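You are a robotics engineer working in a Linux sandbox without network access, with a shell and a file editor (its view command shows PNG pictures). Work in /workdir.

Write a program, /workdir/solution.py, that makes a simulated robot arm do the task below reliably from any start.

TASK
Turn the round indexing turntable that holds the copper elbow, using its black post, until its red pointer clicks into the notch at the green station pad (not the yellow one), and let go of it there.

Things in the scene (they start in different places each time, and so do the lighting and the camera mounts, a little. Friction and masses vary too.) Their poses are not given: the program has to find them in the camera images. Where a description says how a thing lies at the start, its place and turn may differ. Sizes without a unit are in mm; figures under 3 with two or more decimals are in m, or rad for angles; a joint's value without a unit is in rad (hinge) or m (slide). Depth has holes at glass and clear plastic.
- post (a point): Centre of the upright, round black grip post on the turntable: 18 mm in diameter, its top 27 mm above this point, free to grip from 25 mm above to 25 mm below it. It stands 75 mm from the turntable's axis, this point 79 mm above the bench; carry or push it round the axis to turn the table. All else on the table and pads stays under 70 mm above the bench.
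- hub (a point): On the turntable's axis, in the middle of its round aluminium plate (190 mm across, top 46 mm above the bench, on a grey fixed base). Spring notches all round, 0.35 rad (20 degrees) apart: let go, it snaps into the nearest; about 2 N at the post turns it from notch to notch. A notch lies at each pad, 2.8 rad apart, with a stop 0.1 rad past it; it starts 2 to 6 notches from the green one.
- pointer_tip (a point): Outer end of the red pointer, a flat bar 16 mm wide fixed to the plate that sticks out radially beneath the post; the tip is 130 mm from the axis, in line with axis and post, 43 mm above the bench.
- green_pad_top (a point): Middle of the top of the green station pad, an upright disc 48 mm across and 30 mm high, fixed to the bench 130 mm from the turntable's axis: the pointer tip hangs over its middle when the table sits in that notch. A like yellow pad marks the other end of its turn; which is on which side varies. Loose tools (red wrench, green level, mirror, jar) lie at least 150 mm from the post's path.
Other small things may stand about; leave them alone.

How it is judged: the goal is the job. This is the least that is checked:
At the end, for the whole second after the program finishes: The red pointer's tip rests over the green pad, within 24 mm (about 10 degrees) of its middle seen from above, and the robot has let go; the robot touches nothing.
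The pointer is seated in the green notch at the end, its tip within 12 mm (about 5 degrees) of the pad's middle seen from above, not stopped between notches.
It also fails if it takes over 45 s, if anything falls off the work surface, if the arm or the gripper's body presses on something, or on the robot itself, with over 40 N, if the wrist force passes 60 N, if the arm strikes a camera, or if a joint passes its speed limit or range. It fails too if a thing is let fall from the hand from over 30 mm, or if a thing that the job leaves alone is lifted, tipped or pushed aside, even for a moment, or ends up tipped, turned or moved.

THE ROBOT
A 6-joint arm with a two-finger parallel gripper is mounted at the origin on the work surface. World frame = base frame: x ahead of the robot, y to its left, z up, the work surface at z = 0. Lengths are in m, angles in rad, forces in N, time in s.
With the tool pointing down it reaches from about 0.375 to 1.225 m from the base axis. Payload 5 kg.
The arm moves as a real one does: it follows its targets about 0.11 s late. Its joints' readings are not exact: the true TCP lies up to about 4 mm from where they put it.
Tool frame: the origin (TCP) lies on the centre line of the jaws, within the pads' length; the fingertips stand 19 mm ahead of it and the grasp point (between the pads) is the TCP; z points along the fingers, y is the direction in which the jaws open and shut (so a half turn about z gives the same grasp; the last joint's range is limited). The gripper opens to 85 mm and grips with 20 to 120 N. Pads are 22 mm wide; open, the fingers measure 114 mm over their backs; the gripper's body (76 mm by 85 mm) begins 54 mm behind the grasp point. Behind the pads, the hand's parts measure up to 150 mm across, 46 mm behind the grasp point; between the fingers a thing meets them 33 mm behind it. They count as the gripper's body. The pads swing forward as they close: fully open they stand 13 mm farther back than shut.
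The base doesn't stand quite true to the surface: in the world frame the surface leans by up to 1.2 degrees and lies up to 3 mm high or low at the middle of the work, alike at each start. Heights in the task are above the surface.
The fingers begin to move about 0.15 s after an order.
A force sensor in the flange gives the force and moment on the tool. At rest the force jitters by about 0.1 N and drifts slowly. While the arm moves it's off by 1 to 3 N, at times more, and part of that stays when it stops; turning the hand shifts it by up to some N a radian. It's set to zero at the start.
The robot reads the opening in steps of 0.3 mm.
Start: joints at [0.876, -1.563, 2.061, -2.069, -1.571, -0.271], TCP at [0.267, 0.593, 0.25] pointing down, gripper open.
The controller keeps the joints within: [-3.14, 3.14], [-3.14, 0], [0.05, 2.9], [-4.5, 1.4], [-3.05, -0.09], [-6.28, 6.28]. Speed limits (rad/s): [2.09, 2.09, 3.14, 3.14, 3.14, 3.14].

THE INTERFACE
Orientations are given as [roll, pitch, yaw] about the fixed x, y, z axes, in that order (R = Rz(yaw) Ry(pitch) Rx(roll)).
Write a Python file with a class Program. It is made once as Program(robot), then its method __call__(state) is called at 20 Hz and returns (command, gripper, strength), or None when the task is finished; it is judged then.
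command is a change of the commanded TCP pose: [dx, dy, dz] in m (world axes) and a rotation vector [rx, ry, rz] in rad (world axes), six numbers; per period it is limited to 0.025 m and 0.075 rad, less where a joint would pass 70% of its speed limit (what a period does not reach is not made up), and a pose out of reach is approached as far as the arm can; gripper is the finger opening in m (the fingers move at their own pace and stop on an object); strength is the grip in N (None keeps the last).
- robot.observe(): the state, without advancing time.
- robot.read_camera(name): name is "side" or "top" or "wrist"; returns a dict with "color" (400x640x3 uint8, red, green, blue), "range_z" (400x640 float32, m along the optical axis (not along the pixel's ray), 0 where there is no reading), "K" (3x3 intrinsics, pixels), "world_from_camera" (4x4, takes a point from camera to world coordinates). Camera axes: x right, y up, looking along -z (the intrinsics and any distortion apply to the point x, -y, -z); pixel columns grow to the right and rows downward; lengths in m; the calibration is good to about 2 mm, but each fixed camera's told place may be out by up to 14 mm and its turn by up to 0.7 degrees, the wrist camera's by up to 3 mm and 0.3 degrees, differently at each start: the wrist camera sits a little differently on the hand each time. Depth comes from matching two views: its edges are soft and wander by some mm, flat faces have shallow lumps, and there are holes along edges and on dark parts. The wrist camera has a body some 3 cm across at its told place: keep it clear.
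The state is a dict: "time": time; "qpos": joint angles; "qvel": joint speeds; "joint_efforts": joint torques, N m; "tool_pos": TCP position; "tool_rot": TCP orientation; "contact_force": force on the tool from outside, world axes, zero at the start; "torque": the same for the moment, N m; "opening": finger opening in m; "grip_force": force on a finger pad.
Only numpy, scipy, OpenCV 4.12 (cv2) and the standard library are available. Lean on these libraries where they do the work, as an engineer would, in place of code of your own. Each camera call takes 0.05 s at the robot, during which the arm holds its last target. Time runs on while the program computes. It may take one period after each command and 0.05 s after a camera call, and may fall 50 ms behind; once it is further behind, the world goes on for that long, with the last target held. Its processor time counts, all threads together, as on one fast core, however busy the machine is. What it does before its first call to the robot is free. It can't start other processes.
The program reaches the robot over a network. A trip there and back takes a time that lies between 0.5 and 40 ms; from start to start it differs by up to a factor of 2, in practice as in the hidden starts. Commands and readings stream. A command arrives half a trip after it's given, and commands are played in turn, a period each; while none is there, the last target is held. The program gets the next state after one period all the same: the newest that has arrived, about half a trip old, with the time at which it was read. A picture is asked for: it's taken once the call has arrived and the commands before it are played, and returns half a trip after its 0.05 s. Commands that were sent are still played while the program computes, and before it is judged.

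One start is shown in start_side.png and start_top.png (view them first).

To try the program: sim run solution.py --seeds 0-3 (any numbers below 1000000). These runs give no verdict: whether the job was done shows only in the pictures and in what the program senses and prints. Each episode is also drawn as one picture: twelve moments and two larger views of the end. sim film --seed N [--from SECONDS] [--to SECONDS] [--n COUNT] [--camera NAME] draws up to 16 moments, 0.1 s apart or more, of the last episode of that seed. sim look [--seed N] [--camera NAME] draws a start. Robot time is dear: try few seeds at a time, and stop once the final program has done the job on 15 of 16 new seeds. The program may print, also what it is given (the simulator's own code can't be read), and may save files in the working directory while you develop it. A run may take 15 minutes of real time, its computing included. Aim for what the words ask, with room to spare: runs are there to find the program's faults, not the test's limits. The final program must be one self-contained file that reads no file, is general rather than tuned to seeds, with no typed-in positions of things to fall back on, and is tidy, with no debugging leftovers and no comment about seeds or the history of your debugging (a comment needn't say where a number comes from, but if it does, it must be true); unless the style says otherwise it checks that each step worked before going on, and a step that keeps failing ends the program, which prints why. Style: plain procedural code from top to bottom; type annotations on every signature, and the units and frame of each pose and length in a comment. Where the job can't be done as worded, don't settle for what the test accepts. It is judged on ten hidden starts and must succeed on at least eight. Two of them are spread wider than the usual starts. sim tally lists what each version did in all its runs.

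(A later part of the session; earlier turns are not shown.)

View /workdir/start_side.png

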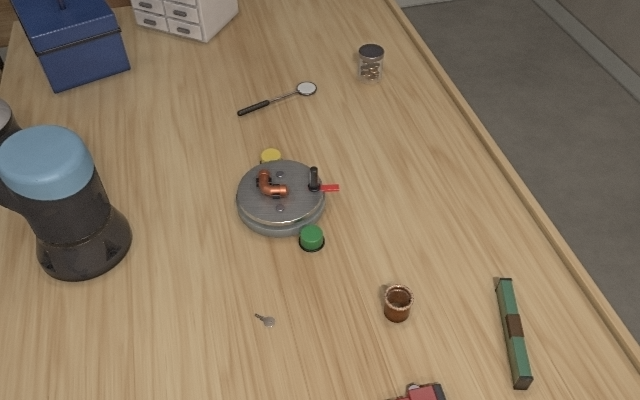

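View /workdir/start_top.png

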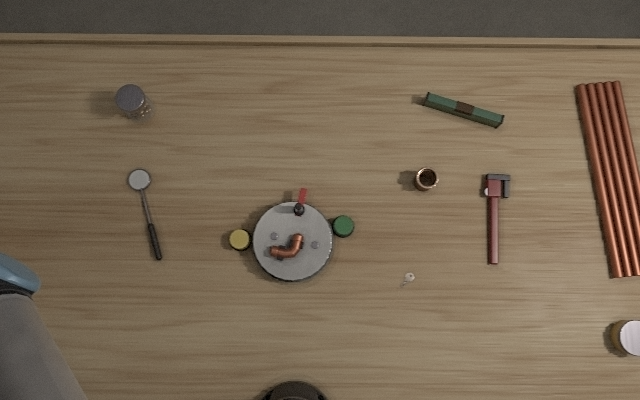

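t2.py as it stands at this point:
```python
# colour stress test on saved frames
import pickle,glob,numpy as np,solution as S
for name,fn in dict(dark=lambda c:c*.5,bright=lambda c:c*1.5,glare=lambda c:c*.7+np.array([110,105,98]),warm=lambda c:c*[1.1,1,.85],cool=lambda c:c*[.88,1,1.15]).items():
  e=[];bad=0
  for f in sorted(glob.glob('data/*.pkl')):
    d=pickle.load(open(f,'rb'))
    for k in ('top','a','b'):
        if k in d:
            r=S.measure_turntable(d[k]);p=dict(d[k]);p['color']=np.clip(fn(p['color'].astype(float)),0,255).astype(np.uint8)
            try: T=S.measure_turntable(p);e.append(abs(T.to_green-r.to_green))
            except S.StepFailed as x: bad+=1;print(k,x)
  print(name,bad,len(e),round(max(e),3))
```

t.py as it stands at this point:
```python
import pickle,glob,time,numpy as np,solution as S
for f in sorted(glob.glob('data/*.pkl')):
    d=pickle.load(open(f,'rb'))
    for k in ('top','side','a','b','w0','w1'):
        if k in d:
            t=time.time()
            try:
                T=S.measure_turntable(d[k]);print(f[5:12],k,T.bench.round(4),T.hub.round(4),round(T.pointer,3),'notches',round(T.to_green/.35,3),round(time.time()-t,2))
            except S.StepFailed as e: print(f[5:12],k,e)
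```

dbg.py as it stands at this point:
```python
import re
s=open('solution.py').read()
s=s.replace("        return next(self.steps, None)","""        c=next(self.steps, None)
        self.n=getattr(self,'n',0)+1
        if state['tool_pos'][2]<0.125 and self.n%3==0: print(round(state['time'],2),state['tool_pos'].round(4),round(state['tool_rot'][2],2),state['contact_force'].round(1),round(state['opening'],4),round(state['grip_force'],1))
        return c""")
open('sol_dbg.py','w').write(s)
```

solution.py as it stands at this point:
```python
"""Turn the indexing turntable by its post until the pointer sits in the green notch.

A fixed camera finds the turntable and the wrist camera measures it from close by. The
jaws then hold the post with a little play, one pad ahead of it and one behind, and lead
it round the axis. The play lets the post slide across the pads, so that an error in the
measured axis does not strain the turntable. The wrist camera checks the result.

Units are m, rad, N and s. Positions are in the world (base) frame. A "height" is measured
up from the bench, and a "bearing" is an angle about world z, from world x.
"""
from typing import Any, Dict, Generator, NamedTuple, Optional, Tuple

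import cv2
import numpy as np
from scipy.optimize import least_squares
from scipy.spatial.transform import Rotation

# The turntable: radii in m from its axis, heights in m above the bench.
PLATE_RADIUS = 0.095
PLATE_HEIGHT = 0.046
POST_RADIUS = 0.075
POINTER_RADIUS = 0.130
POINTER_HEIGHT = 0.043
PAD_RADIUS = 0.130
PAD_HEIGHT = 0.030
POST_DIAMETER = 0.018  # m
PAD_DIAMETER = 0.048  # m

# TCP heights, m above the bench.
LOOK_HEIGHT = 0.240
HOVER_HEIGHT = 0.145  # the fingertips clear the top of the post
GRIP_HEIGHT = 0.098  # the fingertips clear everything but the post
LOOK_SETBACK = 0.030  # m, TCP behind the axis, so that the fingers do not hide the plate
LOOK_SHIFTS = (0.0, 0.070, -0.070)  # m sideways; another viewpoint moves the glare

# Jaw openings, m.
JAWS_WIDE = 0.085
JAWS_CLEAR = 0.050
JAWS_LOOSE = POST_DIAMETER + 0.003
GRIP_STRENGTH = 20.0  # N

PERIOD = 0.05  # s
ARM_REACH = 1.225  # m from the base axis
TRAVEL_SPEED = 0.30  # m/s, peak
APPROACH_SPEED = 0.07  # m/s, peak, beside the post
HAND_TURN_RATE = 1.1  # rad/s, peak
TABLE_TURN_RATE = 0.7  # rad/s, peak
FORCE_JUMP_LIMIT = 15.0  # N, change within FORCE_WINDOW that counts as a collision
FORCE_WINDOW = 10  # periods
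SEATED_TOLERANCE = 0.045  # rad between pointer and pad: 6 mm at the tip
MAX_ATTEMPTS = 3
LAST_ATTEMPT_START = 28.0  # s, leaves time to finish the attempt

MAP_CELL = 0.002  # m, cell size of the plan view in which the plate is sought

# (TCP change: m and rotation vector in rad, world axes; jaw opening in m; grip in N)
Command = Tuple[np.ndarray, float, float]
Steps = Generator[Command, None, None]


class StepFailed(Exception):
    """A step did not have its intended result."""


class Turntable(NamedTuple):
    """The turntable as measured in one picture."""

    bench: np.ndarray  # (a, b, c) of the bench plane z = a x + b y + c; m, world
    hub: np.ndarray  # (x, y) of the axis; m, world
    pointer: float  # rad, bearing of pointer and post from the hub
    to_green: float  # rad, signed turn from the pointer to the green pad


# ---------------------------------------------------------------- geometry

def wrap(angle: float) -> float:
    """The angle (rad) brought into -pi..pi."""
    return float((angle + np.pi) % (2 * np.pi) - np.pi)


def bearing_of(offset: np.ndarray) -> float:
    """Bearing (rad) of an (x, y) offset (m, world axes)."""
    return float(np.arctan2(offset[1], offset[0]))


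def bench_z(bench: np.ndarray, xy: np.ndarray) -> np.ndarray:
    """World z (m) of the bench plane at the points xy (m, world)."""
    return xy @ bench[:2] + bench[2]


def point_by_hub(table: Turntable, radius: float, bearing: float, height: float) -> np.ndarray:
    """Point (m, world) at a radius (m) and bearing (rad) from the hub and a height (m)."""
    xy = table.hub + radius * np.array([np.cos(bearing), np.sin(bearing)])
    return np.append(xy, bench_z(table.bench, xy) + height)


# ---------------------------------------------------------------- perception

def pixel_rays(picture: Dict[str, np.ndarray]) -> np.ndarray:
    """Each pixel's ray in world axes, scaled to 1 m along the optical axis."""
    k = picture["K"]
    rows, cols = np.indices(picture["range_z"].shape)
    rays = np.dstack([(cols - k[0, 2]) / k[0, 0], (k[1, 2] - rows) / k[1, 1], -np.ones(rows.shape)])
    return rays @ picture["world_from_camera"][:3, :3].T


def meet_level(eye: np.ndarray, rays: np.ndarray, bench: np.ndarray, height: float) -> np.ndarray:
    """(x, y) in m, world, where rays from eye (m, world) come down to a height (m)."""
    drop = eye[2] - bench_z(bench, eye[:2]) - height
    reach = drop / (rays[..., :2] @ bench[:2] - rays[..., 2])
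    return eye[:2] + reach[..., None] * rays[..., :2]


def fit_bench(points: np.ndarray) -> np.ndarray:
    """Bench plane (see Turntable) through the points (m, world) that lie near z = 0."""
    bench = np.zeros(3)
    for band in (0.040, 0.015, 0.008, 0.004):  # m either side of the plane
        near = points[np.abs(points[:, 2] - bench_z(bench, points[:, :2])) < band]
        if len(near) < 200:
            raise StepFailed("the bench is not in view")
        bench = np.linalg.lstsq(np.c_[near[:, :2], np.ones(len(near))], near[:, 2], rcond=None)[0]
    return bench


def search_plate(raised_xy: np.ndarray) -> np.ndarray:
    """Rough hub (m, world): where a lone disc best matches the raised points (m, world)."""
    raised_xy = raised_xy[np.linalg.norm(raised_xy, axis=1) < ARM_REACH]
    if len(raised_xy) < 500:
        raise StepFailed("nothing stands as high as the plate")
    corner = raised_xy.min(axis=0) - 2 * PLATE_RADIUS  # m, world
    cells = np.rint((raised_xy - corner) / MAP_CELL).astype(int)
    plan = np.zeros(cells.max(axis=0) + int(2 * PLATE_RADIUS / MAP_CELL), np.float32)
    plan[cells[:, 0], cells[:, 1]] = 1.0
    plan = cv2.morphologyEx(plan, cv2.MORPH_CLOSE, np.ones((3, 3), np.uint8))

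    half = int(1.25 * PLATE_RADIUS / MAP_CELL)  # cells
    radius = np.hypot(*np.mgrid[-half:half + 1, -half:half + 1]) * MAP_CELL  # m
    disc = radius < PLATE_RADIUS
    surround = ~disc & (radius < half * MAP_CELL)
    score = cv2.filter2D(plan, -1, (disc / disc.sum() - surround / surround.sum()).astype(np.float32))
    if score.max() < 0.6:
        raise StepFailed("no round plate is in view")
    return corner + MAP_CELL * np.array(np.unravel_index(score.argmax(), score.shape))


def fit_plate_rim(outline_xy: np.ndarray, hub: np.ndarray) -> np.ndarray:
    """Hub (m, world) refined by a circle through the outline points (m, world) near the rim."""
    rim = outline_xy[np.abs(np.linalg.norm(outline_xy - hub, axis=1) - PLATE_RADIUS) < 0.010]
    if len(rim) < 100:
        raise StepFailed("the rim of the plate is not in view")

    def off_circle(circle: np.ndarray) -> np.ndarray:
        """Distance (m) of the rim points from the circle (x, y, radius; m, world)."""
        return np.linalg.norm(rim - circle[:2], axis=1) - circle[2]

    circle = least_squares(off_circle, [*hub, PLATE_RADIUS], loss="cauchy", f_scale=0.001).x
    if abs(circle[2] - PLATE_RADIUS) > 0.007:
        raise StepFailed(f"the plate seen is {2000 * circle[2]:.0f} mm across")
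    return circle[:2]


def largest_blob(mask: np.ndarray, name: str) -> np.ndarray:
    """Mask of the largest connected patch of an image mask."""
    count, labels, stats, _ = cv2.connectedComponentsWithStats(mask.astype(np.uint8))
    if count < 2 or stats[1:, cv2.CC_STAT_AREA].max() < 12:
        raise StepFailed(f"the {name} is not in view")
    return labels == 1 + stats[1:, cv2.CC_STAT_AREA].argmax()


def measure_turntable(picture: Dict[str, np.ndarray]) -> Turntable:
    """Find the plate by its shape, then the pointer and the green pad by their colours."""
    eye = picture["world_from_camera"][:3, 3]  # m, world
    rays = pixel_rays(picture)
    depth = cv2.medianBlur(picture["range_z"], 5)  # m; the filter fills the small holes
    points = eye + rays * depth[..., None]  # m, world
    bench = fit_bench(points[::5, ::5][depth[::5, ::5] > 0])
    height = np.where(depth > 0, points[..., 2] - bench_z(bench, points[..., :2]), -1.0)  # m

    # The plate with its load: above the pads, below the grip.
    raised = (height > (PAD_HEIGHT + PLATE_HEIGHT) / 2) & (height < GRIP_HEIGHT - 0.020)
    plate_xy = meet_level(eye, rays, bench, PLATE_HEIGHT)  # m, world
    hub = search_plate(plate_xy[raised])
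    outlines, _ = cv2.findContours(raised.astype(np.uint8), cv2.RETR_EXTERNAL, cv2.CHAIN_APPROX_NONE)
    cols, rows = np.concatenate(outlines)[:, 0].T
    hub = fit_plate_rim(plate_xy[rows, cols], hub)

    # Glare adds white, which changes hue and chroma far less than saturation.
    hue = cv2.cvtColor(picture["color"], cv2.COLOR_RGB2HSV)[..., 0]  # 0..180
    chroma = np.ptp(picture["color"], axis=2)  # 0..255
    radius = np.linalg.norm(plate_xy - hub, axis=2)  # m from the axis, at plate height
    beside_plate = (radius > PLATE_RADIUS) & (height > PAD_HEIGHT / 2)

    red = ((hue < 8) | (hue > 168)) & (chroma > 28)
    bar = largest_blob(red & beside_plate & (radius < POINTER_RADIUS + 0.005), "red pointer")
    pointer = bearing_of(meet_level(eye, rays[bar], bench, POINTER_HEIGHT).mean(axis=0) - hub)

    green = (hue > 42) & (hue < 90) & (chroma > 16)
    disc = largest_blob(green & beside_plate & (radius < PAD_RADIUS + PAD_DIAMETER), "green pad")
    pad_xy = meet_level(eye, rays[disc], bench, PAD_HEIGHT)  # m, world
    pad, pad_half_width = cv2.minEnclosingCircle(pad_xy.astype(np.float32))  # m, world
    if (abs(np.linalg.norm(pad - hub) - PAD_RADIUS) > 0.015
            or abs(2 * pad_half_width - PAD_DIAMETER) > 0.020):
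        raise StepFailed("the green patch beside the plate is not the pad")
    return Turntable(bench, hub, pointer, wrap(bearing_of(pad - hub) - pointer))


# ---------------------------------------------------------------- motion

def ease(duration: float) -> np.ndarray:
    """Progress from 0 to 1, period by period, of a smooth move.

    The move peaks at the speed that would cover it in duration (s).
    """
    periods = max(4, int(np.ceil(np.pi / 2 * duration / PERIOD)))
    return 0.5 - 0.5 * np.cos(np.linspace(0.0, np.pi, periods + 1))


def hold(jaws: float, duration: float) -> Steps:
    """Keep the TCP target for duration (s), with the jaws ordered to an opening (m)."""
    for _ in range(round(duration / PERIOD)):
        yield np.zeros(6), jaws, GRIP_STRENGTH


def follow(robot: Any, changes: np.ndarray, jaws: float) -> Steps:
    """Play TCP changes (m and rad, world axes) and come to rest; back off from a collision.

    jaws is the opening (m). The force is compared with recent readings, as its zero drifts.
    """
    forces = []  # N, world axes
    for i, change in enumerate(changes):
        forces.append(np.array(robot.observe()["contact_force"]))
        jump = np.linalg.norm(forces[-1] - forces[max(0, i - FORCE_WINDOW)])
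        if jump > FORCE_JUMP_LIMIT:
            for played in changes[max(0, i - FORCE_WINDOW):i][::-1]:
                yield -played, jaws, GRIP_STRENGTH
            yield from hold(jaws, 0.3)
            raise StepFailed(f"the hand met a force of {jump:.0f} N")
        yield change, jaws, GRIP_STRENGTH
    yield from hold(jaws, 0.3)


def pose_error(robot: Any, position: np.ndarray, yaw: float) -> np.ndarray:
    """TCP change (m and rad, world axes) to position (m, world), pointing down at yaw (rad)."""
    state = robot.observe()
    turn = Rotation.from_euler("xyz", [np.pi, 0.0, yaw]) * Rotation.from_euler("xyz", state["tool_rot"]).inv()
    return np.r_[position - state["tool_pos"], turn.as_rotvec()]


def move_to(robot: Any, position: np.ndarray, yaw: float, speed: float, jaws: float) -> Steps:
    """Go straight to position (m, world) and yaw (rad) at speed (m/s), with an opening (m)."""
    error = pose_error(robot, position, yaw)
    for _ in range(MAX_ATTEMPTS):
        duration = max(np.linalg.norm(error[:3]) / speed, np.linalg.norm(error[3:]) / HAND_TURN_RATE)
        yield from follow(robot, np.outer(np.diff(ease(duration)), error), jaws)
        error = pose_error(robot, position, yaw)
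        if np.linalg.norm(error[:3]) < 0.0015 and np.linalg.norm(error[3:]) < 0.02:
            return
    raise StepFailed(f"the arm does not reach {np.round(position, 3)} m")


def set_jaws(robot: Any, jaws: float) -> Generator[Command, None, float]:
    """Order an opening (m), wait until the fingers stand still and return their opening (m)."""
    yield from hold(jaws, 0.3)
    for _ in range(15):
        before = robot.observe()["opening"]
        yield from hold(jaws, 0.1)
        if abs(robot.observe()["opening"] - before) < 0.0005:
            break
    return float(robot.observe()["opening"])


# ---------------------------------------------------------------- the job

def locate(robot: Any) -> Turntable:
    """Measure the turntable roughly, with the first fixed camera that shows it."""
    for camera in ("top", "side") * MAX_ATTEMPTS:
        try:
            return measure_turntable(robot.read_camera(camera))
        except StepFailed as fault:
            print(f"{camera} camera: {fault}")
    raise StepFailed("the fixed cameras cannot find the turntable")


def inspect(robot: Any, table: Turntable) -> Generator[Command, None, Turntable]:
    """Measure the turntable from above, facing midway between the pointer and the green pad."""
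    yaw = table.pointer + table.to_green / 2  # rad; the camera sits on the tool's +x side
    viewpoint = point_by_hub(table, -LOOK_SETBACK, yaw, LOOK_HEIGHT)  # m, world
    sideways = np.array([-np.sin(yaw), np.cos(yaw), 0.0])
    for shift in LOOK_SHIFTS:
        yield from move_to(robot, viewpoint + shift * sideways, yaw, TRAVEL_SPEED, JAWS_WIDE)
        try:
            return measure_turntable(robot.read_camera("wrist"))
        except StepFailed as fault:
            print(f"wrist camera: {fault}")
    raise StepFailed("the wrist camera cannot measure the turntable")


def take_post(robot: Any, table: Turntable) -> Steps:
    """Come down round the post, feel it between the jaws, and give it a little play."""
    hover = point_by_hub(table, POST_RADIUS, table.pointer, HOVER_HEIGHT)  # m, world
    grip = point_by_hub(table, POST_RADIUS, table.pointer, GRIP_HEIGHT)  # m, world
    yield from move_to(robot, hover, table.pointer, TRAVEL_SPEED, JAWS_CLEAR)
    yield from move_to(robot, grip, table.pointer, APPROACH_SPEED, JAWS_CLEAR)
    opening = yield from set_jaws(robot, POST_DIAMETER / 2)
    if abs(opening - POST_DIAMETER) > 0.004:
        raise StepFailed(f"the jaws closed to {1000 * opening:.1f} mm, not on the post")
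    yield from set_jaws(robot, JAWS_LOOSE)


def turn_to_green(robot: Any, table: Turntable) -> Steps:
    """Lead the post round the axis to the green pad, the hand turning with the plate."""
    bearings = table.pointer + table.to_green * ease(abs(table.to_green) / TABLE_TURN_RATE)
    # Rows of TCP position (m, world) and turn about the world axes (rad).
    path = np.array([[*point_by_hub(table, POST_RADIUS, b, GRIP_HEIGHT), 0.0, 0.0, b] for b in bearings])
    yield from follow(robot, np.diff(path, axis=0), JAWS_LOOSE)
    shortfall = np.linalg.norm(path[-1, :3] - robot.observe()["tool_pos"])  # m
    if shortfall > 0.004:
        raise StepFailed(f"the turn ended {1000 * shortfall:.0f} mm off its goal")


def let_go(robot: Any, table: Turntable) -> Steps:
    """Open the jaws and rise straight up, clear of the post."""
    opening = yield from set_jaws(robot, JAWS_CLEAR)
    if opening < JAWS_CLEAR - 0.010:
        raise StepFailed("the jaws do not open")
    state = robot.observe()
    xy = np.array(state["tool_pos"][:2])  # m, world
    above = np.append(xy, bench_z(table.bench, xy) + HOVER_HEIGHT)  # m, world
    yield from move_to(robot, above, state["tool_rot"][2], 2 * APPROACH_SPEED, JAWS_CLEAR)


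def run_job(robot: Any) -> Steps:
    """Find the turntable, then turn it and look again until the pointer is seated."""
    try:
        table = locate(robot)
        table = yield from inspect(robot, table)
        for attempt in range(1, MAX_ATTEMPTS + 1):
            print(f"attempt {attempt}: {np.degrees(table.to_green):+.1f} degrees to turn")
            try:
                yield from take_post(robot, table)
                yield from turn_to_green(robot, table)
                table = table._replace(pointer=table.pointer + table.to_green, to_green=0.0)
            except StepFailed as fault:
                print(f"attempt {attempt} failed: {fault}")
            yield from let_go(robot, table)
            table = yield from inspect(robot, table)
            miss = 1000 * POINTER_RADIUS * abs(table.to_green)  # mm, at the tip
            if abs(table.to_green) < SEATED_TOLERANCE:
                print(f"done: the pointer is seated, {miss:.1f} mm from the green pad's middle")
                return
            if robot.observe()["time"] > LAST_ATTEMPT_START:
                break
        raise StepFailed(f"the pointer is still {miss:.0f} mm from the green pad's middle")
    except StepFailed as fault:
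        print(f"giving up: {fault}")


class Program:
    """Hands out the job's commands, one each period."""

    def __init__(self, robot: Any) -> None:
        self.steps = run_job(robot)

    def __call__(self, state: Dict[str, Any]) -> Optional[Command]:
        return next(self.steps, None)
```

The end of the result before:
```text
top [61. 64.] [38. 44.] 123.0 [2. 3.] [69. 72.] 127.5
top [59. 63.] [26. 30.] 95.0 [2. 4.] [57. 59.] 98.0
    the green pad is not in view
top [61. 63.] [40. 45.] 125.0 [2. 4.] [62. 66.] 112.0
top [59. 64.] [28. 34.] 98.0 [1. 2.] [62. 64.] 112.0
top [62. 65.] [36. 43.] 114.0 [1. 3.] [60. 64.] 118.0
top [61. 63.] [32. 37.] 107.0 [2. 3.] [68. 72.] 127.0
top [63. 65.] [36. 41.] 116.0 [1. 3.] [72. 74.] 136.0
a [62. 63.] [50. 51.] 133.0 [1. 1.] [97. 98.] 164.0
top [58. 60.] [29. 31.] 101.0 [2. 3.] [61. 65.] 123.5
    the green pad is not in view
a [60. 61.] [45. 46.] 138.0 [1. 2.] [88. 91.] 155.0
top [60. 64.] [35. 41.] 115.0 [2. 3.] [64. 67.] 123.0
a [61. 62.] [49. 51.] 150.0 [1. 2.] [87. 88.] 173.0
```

```bash
cd /workdir; python3 - <<'E'
s=open('solution.py').read()
s=s.replace('''    hue = cv2.cvtColor(picture["color"], cv2.COLOR_RGB2HSV)[..., 0]  # 0..180
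''','''    hue, _, value = cv2.split(cv2.cvtColor(picture["color"], cv2.COLOR_RGB2HSV))  # hue 0..180
''').replace("(chroma > 16)","(chroma > 6 + 0.06 * value)").replace("(chroma > 28)","(chroma > 12 + 0.12 * value)")
open('solution.py','w').write(s)
E
python3 t2.py && sim run solution.py --seeds 100-107
```

```text
dark 0 15 0.014
bright 0 15 0.013
glare 0 15 0.013
warm 0 15 0.022
cool 0 15 0.014
seed 100: ran (15.65 s, 0.07 s of it while the program computed)
  peaks (forces smoothed over 0.04 s; joint_speed as a share of its limit): {'wrist_N': 5.98, 'joint_speed': 0.34}
  printed:
    attempt 1: +100.6 degrees to turn
    done: the pointer is seated, 2.2 mm from the green pad's middle
seed 101: ran (14.46 s, 0.07 s of it while the program computed)
  peaks (forces smoothed over 0.04 s; joint_speed as a share of its limit): {'wrist_N': 5.06, 'joint_speed': 0.43}
  printed:
    attempt 1: +69.3 degrees to turn
    done: the pointer is seated, 2.0 mm from the green pad's middle
seed 102: ran (14.2 s, 0.06 s of it while the program computed)
  peaks (forces smoothed over 0.04 s; joint_speed as a share of its limit): {'wrist_N': 6.9, 'joint_speed': 0.38}
  printed:
    attempt 1: +79.3 degrees to turn
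    done: the pointer is seated, 1.6 mm from the green pad's middle
seed 103: ran (16.12 s, 0.07 s of it while the program computed)
  peaks (forces smoothed over 0.04 s; joint_speed as a share of its limit): {'wrist_N': 2.75, 'joint_speed': 0.31}
  printed:
    attempt 1: -100.2 degrees to turn
    done: the pointer is seated, 1.7 mm from the green pad's middle
seed 104: ran (14.44 s)
  peaks (forces smoothed over 0.04 s; joint_speed as a share of its limit): {'wrist_N': 3.73, 'joint_speed': 0.37}
  printed:
    attempt 1: -79.8 degrees to turn
    done: the pointer is seated, 0.2 mm from the green pad's middle
seed 105: ran (15.57 s)
  peaks (forces smoothed over 0.04 s; joint_speed as a share of its limit): {'wrist_N': 4.91, 'joint_speed': 0.32}
  printed:
    attempt 1: -100.0 degrees to turn
    done: the pointer is seated, 0.7 mm from the green pad's middle
seed 106: ran (13.6 s, 0.07 s of it while the program computed)
  peaks (forces smoothed over 0.04 s; joint_speed as a share of its limit): {'wrist_N': 6.93, 'joint_speed': 0.35}
  printed:
    attempt 1: -60.3 degrees to turn
    done: the pointer is seated, 0.0 mm from the green pad's middle
seed 107: ran (13.52 s, 0.05 s of it while the program computed)
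  peaks (forces smoothed over 0.04 s; joint_speed as a share of its limit): {'wrist_N': 6.96, 'joint_speed': 0.34}
  printed:
    attempt 1: -59.1 degrees to turn
    done: the pointer is seated, 0.1 mm from the green pad's middle
seed 100 drawn, picture: /workdir/pics/film_20_100.png
seed 101 drawn, picture: /workdir/pics/film_20_101.png
seed 102 drawn, picture: /workdir/pics/film_20_102.png
seed 103 drawn, picture: /workdir/pics/film_20_103.png
seed 104 drawn, picture: /workdir/pics/film_20_104.png
seed 105 drawn, picture: /workdir/pics/film_20_105.png
seed 106 drawn, picture: /workdir/pics/film_20_106.png
seed 107 drawn, picture: /workdir/pics/film_20_107.png
8 run
```

View /workdir/pics/film_20_101.png

```bash
cd /workdir; sim film --seed 101 --from 3.5 --to 12 --n 12 --camera wrist
```

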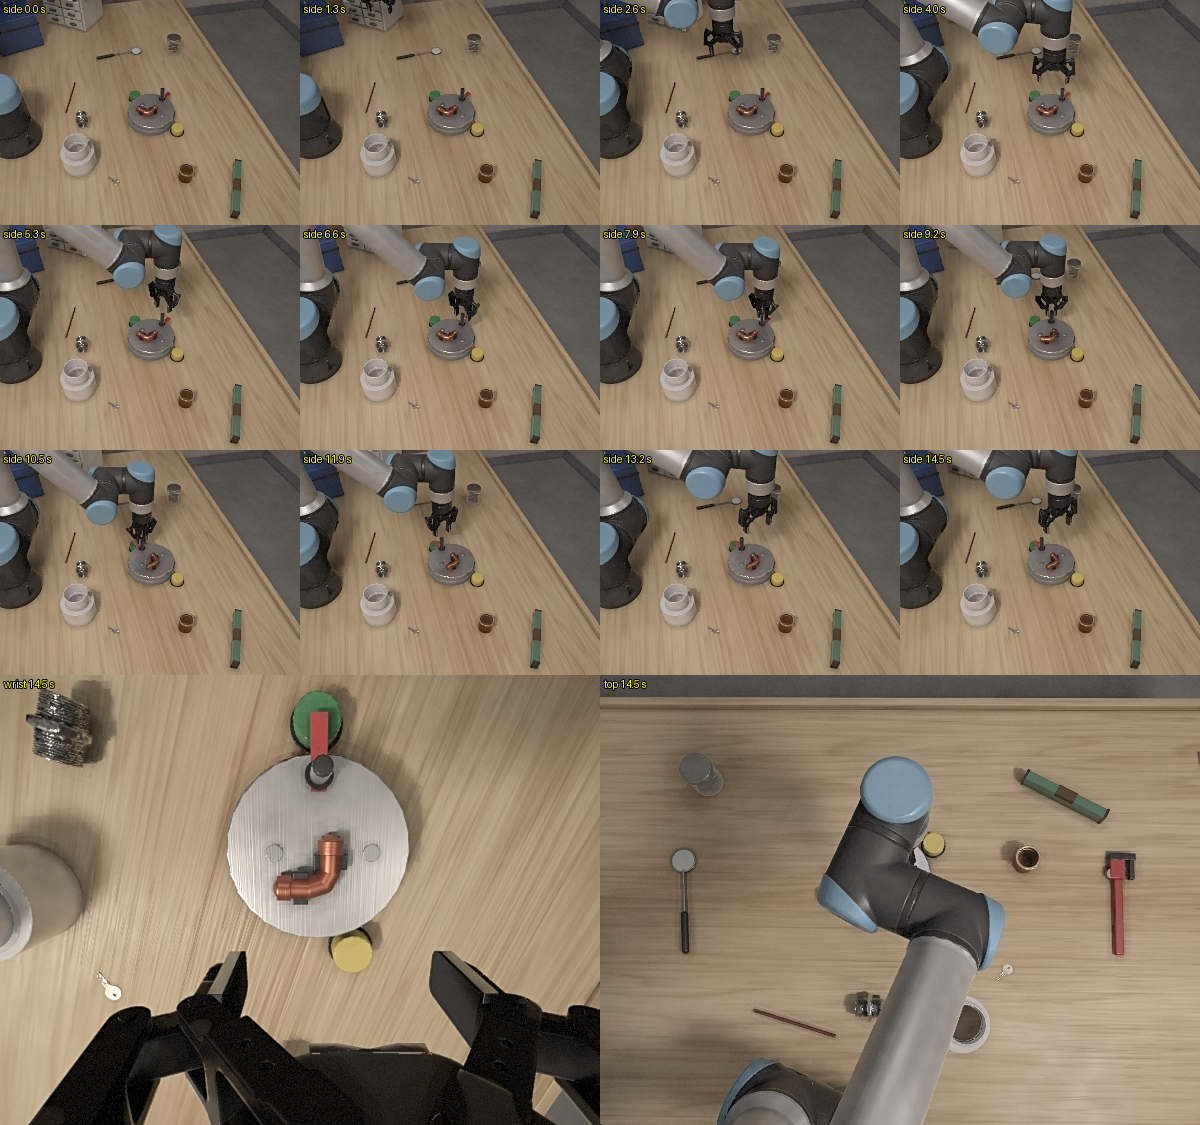

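```text
picture: /workdir/pics/part_1_101.png
```

```bash
cd /workdir; python3 - <<'E'
s=open('solution.py').read()
s=s.replace('''        table = yield from inspect(robot, table)
        for''','''        print(table); d={'top':robot.read_camera('top')}
        table = yield from inspect(robot, table)
        print(table); d['a']=robot.read_camera('wrist')
        import pickle; pickle.dump(d,open('/workdir/data/x101.pkl','wb')); return
        for''')
open('sol_dbg.py','w').write(s)
E
sim run sol_dbg.py --seeds 101; python3 t.py | tail -2; python3 - <<'E'
import pickle,cv2,numpy as np,sys
sys.path.insert(0,'/workdir');import solution as S
p=pickle.load(open('/workdir/data/x101.pkl','rb'))['a'];T=S.measure_turntable(p)
im=cv2.resize(p['color'][...,::-1],None,fx=2,fy=2)
for q in (S.point_by_hub(T,.13,T.pointer,.043),S.point_by_hub(T,.13,T.pointer+T.to_green,.03),S.point_by_hub(T,0,0,.046),S.point_by_hub(T,.075,T.pointer,.106)):
    c=np.linalg.inv(p['world_from_camera'])@np.r_[q,1];u=p['K']@[c[0],-c[1],-c[2]];cv2.circle(im,tuple(int(x) for x in 2*u[:2]/u[2]+.5),3,(255,0,0),-1)
cv2.imwrite('/workdir/top.png',im)
E
```

View /workdir/top.png

```text
seed 101: ran (5.49 s)
  peaks (forces smoothed over 0.04 s; joint_speed as a share of its limit): {'wrist_N': 0.4, 'joint_speed': 0.31}
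  printed:
    Turntable(bench=array([ 0.01343469, -0.01655387, -0.01391647]), hub=array([ 0.53289321, -0.01714207]), pointer=0.6832313443500293, to_green=1.202449276465992)
    Turntable(bench=array([ 0.00365369, -0.00692925,  0.00118596]), hub=array([ 0.53202457, -0.00973252]), pointer=0.6809391422322841, to_green=1.2231761392232388)
seed 101 drawn, picture: /workdir/pics/film_21_101.png
1 run
x101.pk top [ 0.0134 -0.0167 -0.0139] [ 0.5322 -0.0166] 0.675 notches 3.481 0.06
x101.pk a [ 0.0036 -0.0069  0.0012] [ 0.5322 -0.0097] 0.681 notches 3.468 0.05
```

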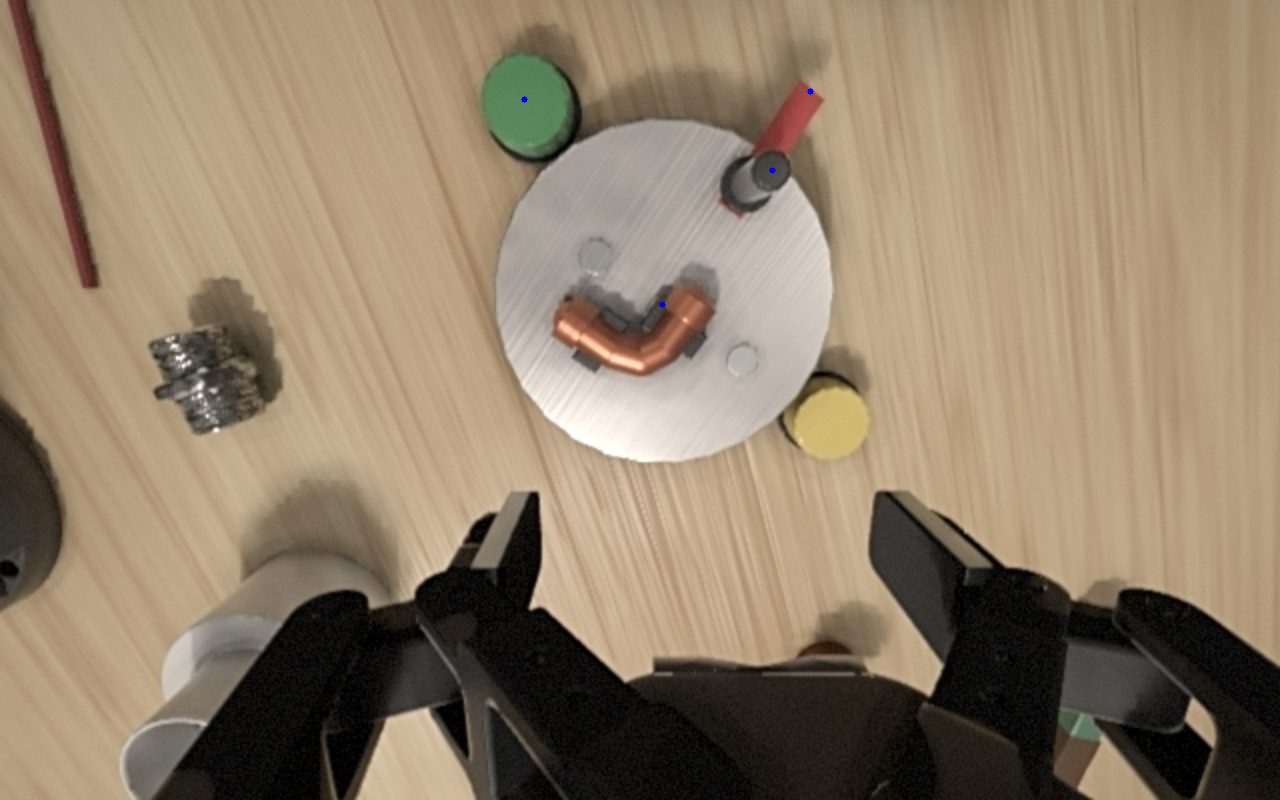

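```bash
cd /workdir; sim run solution.py --seeds 108-115; sim tally; python3 - <<'E'
import cv2,glob,numpy as np
ims=[]
for s in range(100,116):
    f=[x for x in glob.glob(f'/workdir/pics/film_*_{s}.png') if 'film_21_' not in x][0]
    im=cv2.resize(cv2.imread(f)[675:,:600],(400,300),interpolation=cv2.INTER_AREA);cv2.putText(im,str(s),(5,40),0,.7,(255,0,0),2);ims.append(im)
cv2.imwrite('/workdir/top.png',np.vstack([np.hstack(ims[i:i+4]) for i in range(0,16,4)]))
E
```

View /workdir/top.png

```bash
cd /workdir; cat solution.py
```

```text
seed 108: ran (15.01 s, 0.07 s of it while the program computed)
  peaks (forces smoothed over 0.04 s; joint_speed as a share of its limit): {'wrist_N': 7.28, 'joint_speed': 0.37}
  printed:
    attempt 1: +80.6 degrees to turn
    done: the pointer is seated, 0.9 mm from the green pad's middle
seed 109: ran (14.44 s, 0.07 s of it while the program computed)
  peaks (forces smoothed over 0.04 s; joint_speed as a share of its limit): {'wrist_N': 6.94, 'joint_speed': 0.37}
  printed:
    attempt 1: +79.5 degrees to turn
    done: the pointer is seated, 1.7 mm from the green pad's middle
seed 110: ran (14.06 s, 0.07 s of it while the program computed)
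  peaks (forces smoothed over 0.04 s; joint_speed as a share of its limit): {'wrist_N': 4.47, 'joint_speed': 0.34}
  printed:
    attempt 1: -59.4 degrees to turn
    done: the pointer is seated, 0.7 mm from the green pad's middle
seed 111: ran (14.5 s, 0.07 s of it while the program computed)
  peaks (forces smoothed over 0.04 s; joint_speed as a share of its limit): {'wrist_N': 4.94, 'joint_speed': 0.46}
  printed:
    attempt 1: +59.8 degrees to turn
    done: the pointer is seated, 2.3 mm from the green pad's middle
seed 112: ran (15.52 s)
  peaks (forces smoothed over 0.04 s; joint_speed as a share of its limit): {'wrist_N': 5.75, 'joint_speed': 0.36}
  printed:
    attempt 1: -99.3 degrees to turn
    done: the pointer is seated, 0.8 mm from the green pad's middle
seed 113: ran (15.65 s, 0.05 s of it while the program computed)
  peaks (forces smoothed over 0.04 s; joint_speed as a share of its limit): {'wrist_N': 6.39, 'joint_speed': 0.39}
  printed:
    attempt 1: +79.7 degrees to turn
    done: the pointer is seated, 1.3 mm from the green pad's middle
seed 114: ran (16.74 s, 0.06 s of it while the program computed)
  peaks (forces smoothed over 0.04 s; joint_speed as a share of its limit): {'wrist_N': 4.34, 'joint_speed': 0.38}
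  printed:
    attempt 1: +99.9 degrees to turn
    done: the pointer is seated, 2.1 mm from the green pad's middle
seed 115: ran (15.59 s)
  peaks (forces smoothed over 0.04 s; joint_speed as a share of its limit): {'wrist_N': 5.64, 'joint_speed': 0.36}
  printed:
    attempt 1: +100.1 degrees to turn
    done: the pointer is seated, 2.1 mm from the green pad's middle
seed 108 drawn, picture: /workdir/pics/film_29_108.png
seed 109 drawn, picture: /workdir/pics/film_29_109.png
seed 110 drawn, picture: /workdir/pics/film_29_110.png
seed 111 drawn, picture: /workdir/pics/film_29_111.png
seed 112 drawn, picture: /workdir/pics/film_29_112.png
seed 113 drawn, picture: /workdir/pics/film_29_113.png
seed 114 drawn, picture: /workdir/pics/film_29_114.png
seed 115 drawn, picture: /workdir/pics/film_29_115.png
8 run
version 1, cap.py: 6 runs, on seeds 0-5; peak wrist force 0 N, highest fall 0 mm, largest shift of a thing to be left alone 0 mm
version 2, cap2.py: 3 runs, on seeds 6-8; peak wrist force 1 N, highest fall 0 mm, largest shift of a thing to be left alone 0 mm
version 3, sol_dbg.py: 2 runs, on seeds 3-4; peak wrist force 7 N, highest fall 0 mm, largest shift of a thing to be left alone 0 mm
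version 4, sol_fault.py: 1 runs, on seeds 1; peak wrist force 6 N, highest fall 0 mm, largest shift of a thing to be left alone 0 mm
version 5, solution.py as it stands: 16 runs, on seeds 100-115; peak wrist force 7 N, highest fall 0 mm, largest shift of a thing to be left alone 0 mm
version 6, sol_dbg.py: 1 runs, on seeds 101; peak wrist force 0 N, highest fall 0 mm, largest shift of a thing to be left alone 0 mm
```

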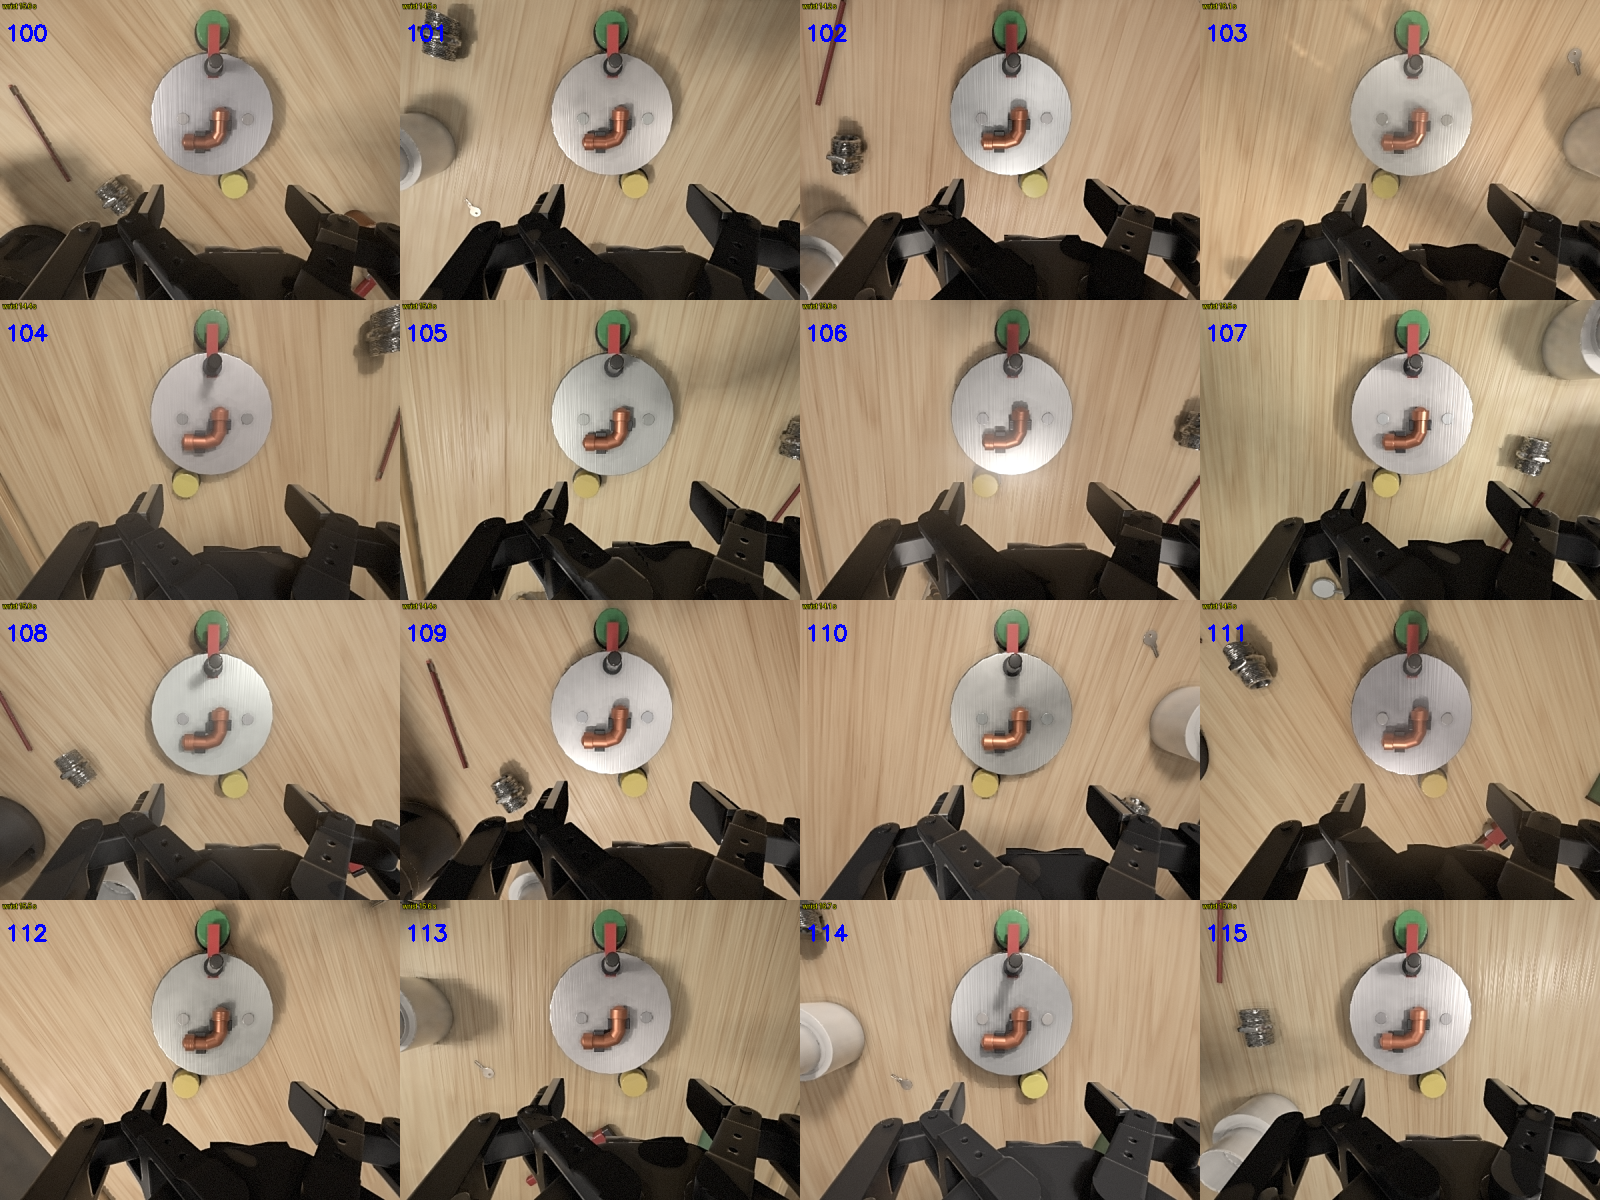

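```text
"""Turn the indexing turntable by its post until the pointer sits in the green notch.

A fixed camera finds the turntable and the wrist camera measures it from close by. The
jaws then hold the post with a little play, one pad ahead of it and one behind, and lead
it round the axis. The play lets the post slide across the pads, so that an error in the
measured axis does not strain the turntable. The wrist camera checks the result.

Units are m, rad, N and s. Positions are in the world (base) frame. A "height" is measured
up from the bench, and a "bearing" is an angle about world z, from world x.
"""
from typing import Any, Dict, Generator, NamedTuple, Optional, Tuple

import cv2
import numpy as np
from scipy.optimize import least_squares
from scipy.spatial.transform import Rotation

# The turntable: radii in m from its axis, heights in m above the bench.
PLATE_RADIUS = 0.095
PLATE_HEIGHT = 0.046
POST_RADIUS = 0.075
POINTER_RADIUS = 0.130
POINTER_HEIGHT = 0.043
PAD_RADIUS = 0.130
PAD_HEIGHT = 0.030
POST_DIAMETER = 0.018  # m
PAD_DIAMETER = 0.048  # m

# TCP heights, m above the bench.
LOOK_HEIGHT = 0.240
HOVER_HEIGHT = 0.145  # the fingertips clear the top of the post
GRIP_HEIGHT = 0.098  # the fingertips clear everything but the post
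LOOK_SETBACK = 0.030  # m, TCP behind the axis, so that the fingers do not hide the plate
LOOK_SHIFTS = (0.0, 0.070, -0.070)  # m sideways; another viewpoint moves the glare

# Jaw openings, m.
JAWS_WIDE = 0.085
JAWS_CLEAR = 0.050
JAWS_LOOSE = POST_DIAMETER + 0.003
GRIP_STRENGTH = 20.0  # N

PERIOD = 0.05  # s
ARM_REACH = 1.225  # m from the base axis
TRAVEL_SPEED = 0.30  # m/s, peak
APPROACH_SPEED = 0.07  # m/s, peak, beside the post
HAND_TURN_RATE = 1.1  # rad/s, peak
TABLE_TURN_RATE = 0.7  # rad/s, peak
FORCE_JUMP_LIMIT = 15.0  # N, change within FORCE_WINDOW that counts as a collision
FORCE_WINDOW = 10  # periods
SEATED_TOLERANCE = 0.045  # rad between pointer and pad: 6 mm at the tip
MAX_ATTEMPTS = 3
LAST_ATTEMPT_START = 28.0  # s, leaves time to finish the attempt

MAP_CELL = 0.002  # m, cell size of the plan view in which the plate is sought

# (TCP change: m and rotation vector in rad, world axes; jaw opening in m; grip in N)
Command = Tuple[np.ndarray, float, float]
Steps = Generator[Command, None, None]


class StepFailed(Exception):
    """A step did not have its intended result."""


class Turntable(NamedTuple):
    """The turntable as measured in one picture."""

    bench: np.ndarray  # (a, b, c) of the bench plane z = a x + b y + c; m, world
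    hub: np.ndarray  # (x, y) of the axis; m, world
    pointer: float  # rad, bearing of pointer and post from the hub
    to_green: float  # rad, signed turn from the pointer to the green pad


# ---------------------------------------------------------------- geometry

def wrap(angle: float) -> float:
    """The angle (rad) brought into -pi..pi."""
    return float((angle + np.pi) % (2 * np.pi) - np.pi)


def bearing_of(offset: np.ndarray) -> float:
    """Bearing (rad) of an (x, y) offset (m, world axes)."""
    return float(np.arctan2(offset[1], offset[0]))


def bench_z(bench: np.ndarray, xy: np.ndarray) -> np.ndarray:
    """World z (m) of the bench plane at the points xy (m, world)."""
    return xy @ bench[:2] + bench[2]


def point_by_hub(table: Turntable, radius: float, bearing: float, height: float) -> np.ndarray:
    """Point (m, world) at a radius (m) and bearing (rad) from the hub and a height (m)."""
    xy = table.hub + radius * np.array([np.cos(bearing), np.sin(bearing)])
    return np.append(xy, bench_z(table.bench, xy) + height)


# ---------------------------------------------------------------- perception

def pixel_rays(picture: Dict[str, np.ndarray]) -> np.ndarray:
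    """Each pixel's ray in world axes, scaled to 1 m along the optical axis."""
    k = picture["K"]
    rows, cols = np.indices(picture["range_z"].shape)
    rays = np.dstack([(cols - k[0, 2]) / k[0, 0], (k[1, 2] - rows) / k[1, 1], -np.ones(rows.shape)])
    return rays @ picture["world_from_camera"][:3, :3].T


def meet_level(eye: np.ndarray, rays: np.ndarray, bench: np.ndarray, height: float) -> np.ndarray:
    """(x, y) in m, world, where rays from eye (m, world) come down to a height (m)."""
    drop = eye[2] - bench_z(bench, eye[:2]) - height
    reach = drop / (rays[..., :2] @ bench[:2] - rays[..., 2])
    return eye[:2] + reach[..., None] * rays[..., :2]


def fit_bench(points: np.ndarray) -> np.ndarray:
    """Bench plane (see Turntable) through the points (m, world) that lie near z = 0."""
    bench = np.zeros(3)
    for band in (0.040, 0.015, 0.008, 0.004):  # m either side of the plane
        near = points[np.abs(points[:, 2] - bench_z(bench, points[:, :2])) < band]
        if len(near) < 200:
            raise StepFailed("the bench is not in view")
        bench = np.linalg.lstsq(np.c_[near[:, :2], np.ones(len(near))], near[:, 2], rcond=None)[0]
    return bench


def search_plate(raised_xy: np.ndarray) -> np.ndarray:
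    """Rough hub (m, world): where a lone disc best matches the raised points (m, world)."""
    raised_xy = raised_xy[np.linalg.norm(raised_xy, axis=1) < ARM_REACH]
    if len(raised_xy) < 500:
        raise StepFailed("nothing stands as high as the plate")
    corner = raised_xy.min(axis=0) - 2 * PLATE_RADIUS  # m, world
    cells = np.rint((raised_xy - corner) / MAP_CELL).astype(int)
    plan = np.zeros(cells.max(axis=0) + int(2 * PLATE_RADIUS / MAP_CELL), np.float32)
    plan[cells[:, 0], cells[:, 1]] = 1.0
    plan = cv2.morphologyEx(plan, cv2.MORPH_CLOSE, np.ones((3, 3), np.uint8))

    half = int(1.25 * PLATE_RADIUS / MAP_CELL)  # cells
    radius = np.hypot(*np.mgrid[-half:half + 1, -half:half + 1]) * MAP_CELL  # m
    disc = radius < PLATE_RADIUS
    surround = ~disc & (radius < half * MAP_CELL)
    score = cv2.filter2D(plan, -1, (disc / disc.sum() - surround / surround.sum()).astype(np.float32))
    if score.max() < 0.6:
        raise StepFailed("no round plate is in view")
    return corner + MAP_CELL * np.array(np.unravel_index(score.argmax(), score.shape))


def fit_plate_rim(outline_xy: np.ndarray, hub: np.ndarray) -> np.ndarray:
    """Hub (m, world) refined by a circle through the outline points (m, world) near the rim."""
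    rim = outline_xy[np.abs(np.linalg.norm(outline_xy - hub, axis=1) - PLATE_RADIUS) < 0.010]
    if len(rim) < 100:
        raise StepFailed("the rim of the plate is not in view")

    def off_circle(circle: np.ndarray) -> np.ndarray:
        """Distance (m) of the rim points from the circle (x, y, radius; m, world)."""
        return np.linalg.norm(rim - circle[:2], axis=1) - circle[2]

    circle = least_squares(off_circle, [*hub, PLATE_RADIUS], loss="cauchy", f_scale=0.001).x
    if abs(circle[2] - PLATE_RADIUS) > 0.007:
        raise StepFailed(f"the plate seen is {2000 * circle[2]:.0f} mm across")
    return circle[:2]


def largest_blob(mask: np.ndarray, name: str) -> np.ndarray:
    """Mask of the largest connected patch of an image mask."""
    count, labels, stats, _ = cv2.connectedComponentsWithStats(mask.astype(np.uint8))
    if count < 2 or stats[1:, cv2.CC_STAT_AREA].max() < 12:
        raise StepFailed(f"the {name} is not in view")
    return labels == 1 + stats[1:, cv2.CC_STAT_AREA].argmax()


def measure_turntable(picture: Dict[str, np.ndarray]) -> Turntable:
    """Find the plate by its shape, then the pointer and the green pad by their colours."""
    eye = picture["world_from_camera"][:3, 3]  # m, world
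    rays = pixel_rays(picture)
    depth = cv2.medianBlur(picture["range_z"], 5)  # m; the filter fills the small holes
    points = eye + rays * depth[..., None]  # m, world
    bench = fit_bench(points[::5, ::5][depth[::5, ::5] > 0])
    height = np.where(depth > 0, points[..., 2] - bench_z(bench, points[..., :2]), -1.0)  # m

    # The plate with its load: above the pads, below the grip.
    raised = (height > (PAD_HEIGHT + PLATE_HEIGHT) / 2) & (height < GRIP_HEIGHT - 0.020)
    plate_xy = meet_level(eye, rays, bench, PLATE_HEIGHT)  # m, world
    hub = search_plate(plate_xy[raised])
    outlines, _ = cv2.findContours(raised.astype(np.uint8), cv2.RETR_EXTERNAL, cv2.CHAIN_APPROX_NONE)
    cols, rows = np.concatenate(outlines)[:, 0].T
    hub = fit_plate_rim(plate_xy[rows, cols], hub)

    # Glare adds white, which changes hue and chroma far less than saturation.
    hue, _, value = cv2.split(cv2.cvtColor(picture["color"], cv2.COLOR_RGB2HSV))  # hue 0..180
    chroma = np.ptp(picture["color"], axis=2)  # 0..255
    radius = np.linalg.norm(plate_xy - hub, axis=2)  # m from the axis, at plate height
    beside_plate = (radius > PLATE_RADIUS) & (height > PAD_HEIGHT / 2)

    red = ((hue < 8) | (hue > 168)) & (chroma > 12 + 0.12 * value)
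    bar = largest_blob(red & beside_plate & (radius < POINTER_RADIUS + 0.005), "red pointer")
    pointer = bearing_of(meet_level(eye, rays[bar], bench, POINTER_HEIGHT).mean(axis=0) - hub)

    green = (hue > 42) & (hue < 90) & (chroma > 6 + 0.06 * value)
    disc = largest_blob(green & beside_plate & (radius < PAD_RADIUS + PAD_DIAMETER), "green pad")
    pad_xy = meet_level(eye, rays[disc], bench, PAD_HEIGHT)  # m, world
    pad, pad_half_width = cv2.minEnclosingCircle(pad_xy.astype(np.float32))  # m, world
    if (abs(np.linalg.norm(pad - hub) - PAD_RADIUS) > 0.015
            or abs(2 * pad_half_width - PAD_DIAMETER) > 0.020):
        raise StepFailed("the green patch beside the plate is not the pad")
    return Turntable(bench, hub, pointer, wrap(bearing_of(pad - hub) - pointer))


# ---------------------------------------------------------------- motion

def ease(duration: float) -> np.ndarray:
    """Progress from 0 to 1, period by period, of a smooth move.

    The move peaks at the speed that would cover it in duration (s).
    """
    periods = max(4, int(np.ceil(np.pi / 2 * duration / PERIOD)))
    return 0.5 - 0.5 * np.cos(np.linspace(0.0, np.pi, periods + 1))


def hold(jaws: float, duration: float) -> Steps:
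    """Keep the TCP target for duration (s), with the jaws ordered to an opening (m)."""
    for _ in range(round(duration / PERIOD)):
        yield np.zeros(6), jaws, GRIP_STRENGTH


def follow(robot: Any, changes: np.ndarray, jaws: float) -> Steps:
    """Play TCP changes (m and rad, world axes) and come to rest; back off from a collision.

    jaws is the opening (m). The force is compared with recent readings, as its zero drifts.
    """
    forces = []  # N, world axes
    for i, change in enumerate(changes):
        forces.append(np.array(robot.observe()["contact_force"]))
        jump = np.linalg.norm(forces[-1] - forces[max(0, i - FORCE_WINDOW)])
        if jump > FORCE_JUMP_LIMIT:
            for played in changes[max(0, i - FORCE_WINDOW):i][::-1]:
                yield -played, jaws, GRIP_STRENGTH
            yield from hold(jaws, 0.3)
            raise StepFailed(f"the hand met a force of {jump:.0f} N")
        yield change, jaws, GRIP_STRENGTH
    yield from hold(jaws, 0.3)


def pose_error(robot: Any, position: np.ndarray, yaw: float) -> np.ndarray:
    """TCP change (m and rad, world axes) to position (m, world), pointing down at yaw (rad)."""
    state = robot.observe()
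    turn = Rotation.from_euler("xyz", [np.pi, 0.0, yaw]) * Rotation.from_euler("xyz", state["tool_rot"]).inv()
    return np.r_[position - state["tool_pos"], turn.as_rotvec()]


def move_to(robot: Any, position: np.ndarray, yaw: float, speed: float, jaws: float) -> Steps:
    """Go straight to position (m, world) and yaw (rad) at speed (m/s), with an opening (m)."""
    error = pose_error(robot, position, yaw)
    for _ in range(MAX_ATTEMPTS):
        duration = max(np.linalg.norm(error[:3]) / speed, np.linalg.norm(error[3:]) / HAND_TURN_RATE)
        yield from follow(robot, np.outer(np.diff(ease(duration)), error), jaws)
        error = pose_error(robot, position, yaw)
        if np.linalg.norm(error[:3]) < 0.0015 and np.linalg.norm(error[3:]) < 0.02:
            return
    raise StepFailed(f"the arm does not reach {np.round(position, 3)} m")


def set_jaws(robot: Any, jaws: float) -> Generator[Command, None, float]:
    """Order an opening (m), wait until the fingers stand still and return their opening (m)."""
    yield from hold(jaws, 0.3)
    for _ in range(15):
        before = robot.observe()["opening"]
        yield from hold(jaws, 0.1)
        if abs(robot.observe()["opening"] - before) < 0.0005:
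            break
    return float(robot.observe()["opening"])


# ---------------------------------------------------------------- the job

def locate(robot: Any) -> Turntable:
    """Measure the turntable roughly, with the first fixed camera that shows it."""
    for camera in ("top", "side") * MAX_ATTEMPTS:
        try:
            return measure_turntable(robot.read_camera(camera))
        except StepFailed as fault:
            print(f"{camera} camera: {fault}")
    raise StepFailed("the fixed cameras cannot find the turntable")


def inspect(robot: Any, table: Turntable) -> Generator[Command, None, Turntable]:
    """Measure the turntable from above, facing midway between the pointer and the green pad."""
    yaw = table.pointer + table.to_green / 2  # rad; the camera sits on the tool's +x side
    viewpoint = point_by_hub(table, -LOOK_SETBACK, yaw, LOOK_HEIGHT)  # m, world
    sideways = np.array([-np.sin(yaw), np.cos(yaw), 0.0])
    for shift in LOOK_SHIFTS:
        yield from move_to(robot, viewpoint + shift * sideways, yaw, TRAVEL_SPEED, JAWS_WIDE)
        try:
            return measure_turntable(robot.read_camera("wrist"))
        except StepFailed as fault:
            print(f"wrist camera: {fault}")
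    raise StepFailed("the wrist camera cannot measure the turntable")


def take_post(robot: Any, table: Turntable) -> Steps:
    """Come down round the post, feel it between the jaws, and give it a little play."""
    hover = point_by_hub(table, POST_RADIUS, table.pointer, HOVER_HEIGHT)  # m, world
    grip = point_by_hub(table, POST_RADIUS, table.pointer, GRIP_HEIGHT)  # m, world
    yield from move_to(robot, hover, table.pointer, TRAVEL_SPEED, JAWS_CLEAR)
    yield from move_to(robot, grip, table.pointer, APPROACH_SPEED, JAWS_CLEAR)
    opening = yield from set_jaws(robot, POST_DIAMETER / 2)
    if abs(opening - POST_DIAMETER) > 0.004:
        raise StepFailed(f"the jaws closed to {1000 * opening:.1f} mm, not on the post")
    yield from set_jaws(robot, JAWS_LOOSE)


def turn_to_green(robot: Any, table: Turntable) -> Steps:
    """Lead the post round the axis to the green pad, the hand turning with the plate."""
    bearings = table.pointer + table.to_green * ease(abs(table.to_green) / TABLE_TURN_RATE)
    # Rows of TCP position (m, world) and turn about the world axes (rad).
    path = np.array([[*point_by_hub(table, POST_RADIUS, b, GRIP_HEIGHT), 0.0, 0.0, b] for b in bearings])
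    yield from follow(robot, np.diff(path, axis=0), JAWS_LOOSE)
    shortfall = np.linalg.norm(path[-1, :3] - robot.observe()["tool_pos"])  # m
    if shortfall > 0.004:
        raise StepFailed(f"the turn ended {1000 * shortfall:.0f} mm off its goal")


def let_go(robot: Any, table: Turntable) -> Steps:
    """Open the jaws and rise straight up, clear of the post."""
    opening = yield from set_jaws(robot, JAWS_CLEAR)
    if opening < JAWS_CLEAR - 0.010:
        raise StepFailed("the jaws do not open")
    state = robot.observe()
    xy = np.array(state["tool_pos"][:2])  # m, world
    above = np.append(xy, bench_z(table.bench, xy) + HOVER_HEIGHT)  # m, world
    yield from move_to(robot, above, state["tool_rot"][2], 2 * APPROACH_SPEED, JAWS_CLEAR)


def run_job(robot: Any) -> Steps:
    """Find the turntable, then turn it and look again until the pointer is seated."""
    try:
        table = locate(robot)
        table = yield from inspect(robot, table)
        for attempt in range(1, MAX_ATTEMPTS + 1):
            print(f"attempt {attempt}: {np.degrees(table.to_green):+.1f} degrees to turn")
            try:
                yield from take_post(robot, table)
                yield from turn_to_green(robot, table)
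                table = table._replace(pointer=table.pointer + table.to_green, to_green=0.0)
            except StepFailed as fault:
                print(f"attempt {attempt} failed: {fault}")
            yield from let_go(robot, table)
            table = yield from inspect(robot, table)
            miss = 1000 * POINTER_RADIUS * abs(table.to_green)  # mm, at the tip
            if abs(table.to_green) < SEATED_TOLERANCE:
                print(f"done: the pointer is seated, {miss:.1f} mm from the green pad's middle")
                return
            if robot.observe()["time"] > LAST_ATTEMPT_START:
                break
        raise StepFailed(f"the pointer is still {miss:.0f} mm from the green pad's middle")
    except StepFailed as fault:
        print(f"giving up: {fault}")


class Program:
    """Hands out the job's commands, one each period."""

    def __init__(self, robot: Any) -> None:
        self.steps = run_job(robot)

    def __call__(self, state: Dict[str, Any]) -> Optional[Command]:
        return next(self.steps, None)
```

```bash
cd /workdir; rm -rf data __pycache__ cap.py cap2.py v.py v2.py v3.py t.py t2.py t3.py dbg.py sol_dbg.py sol_fault.py top.png side.png; ls
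```

```text
pics
solution.py
start_side.png
start_top.png
```

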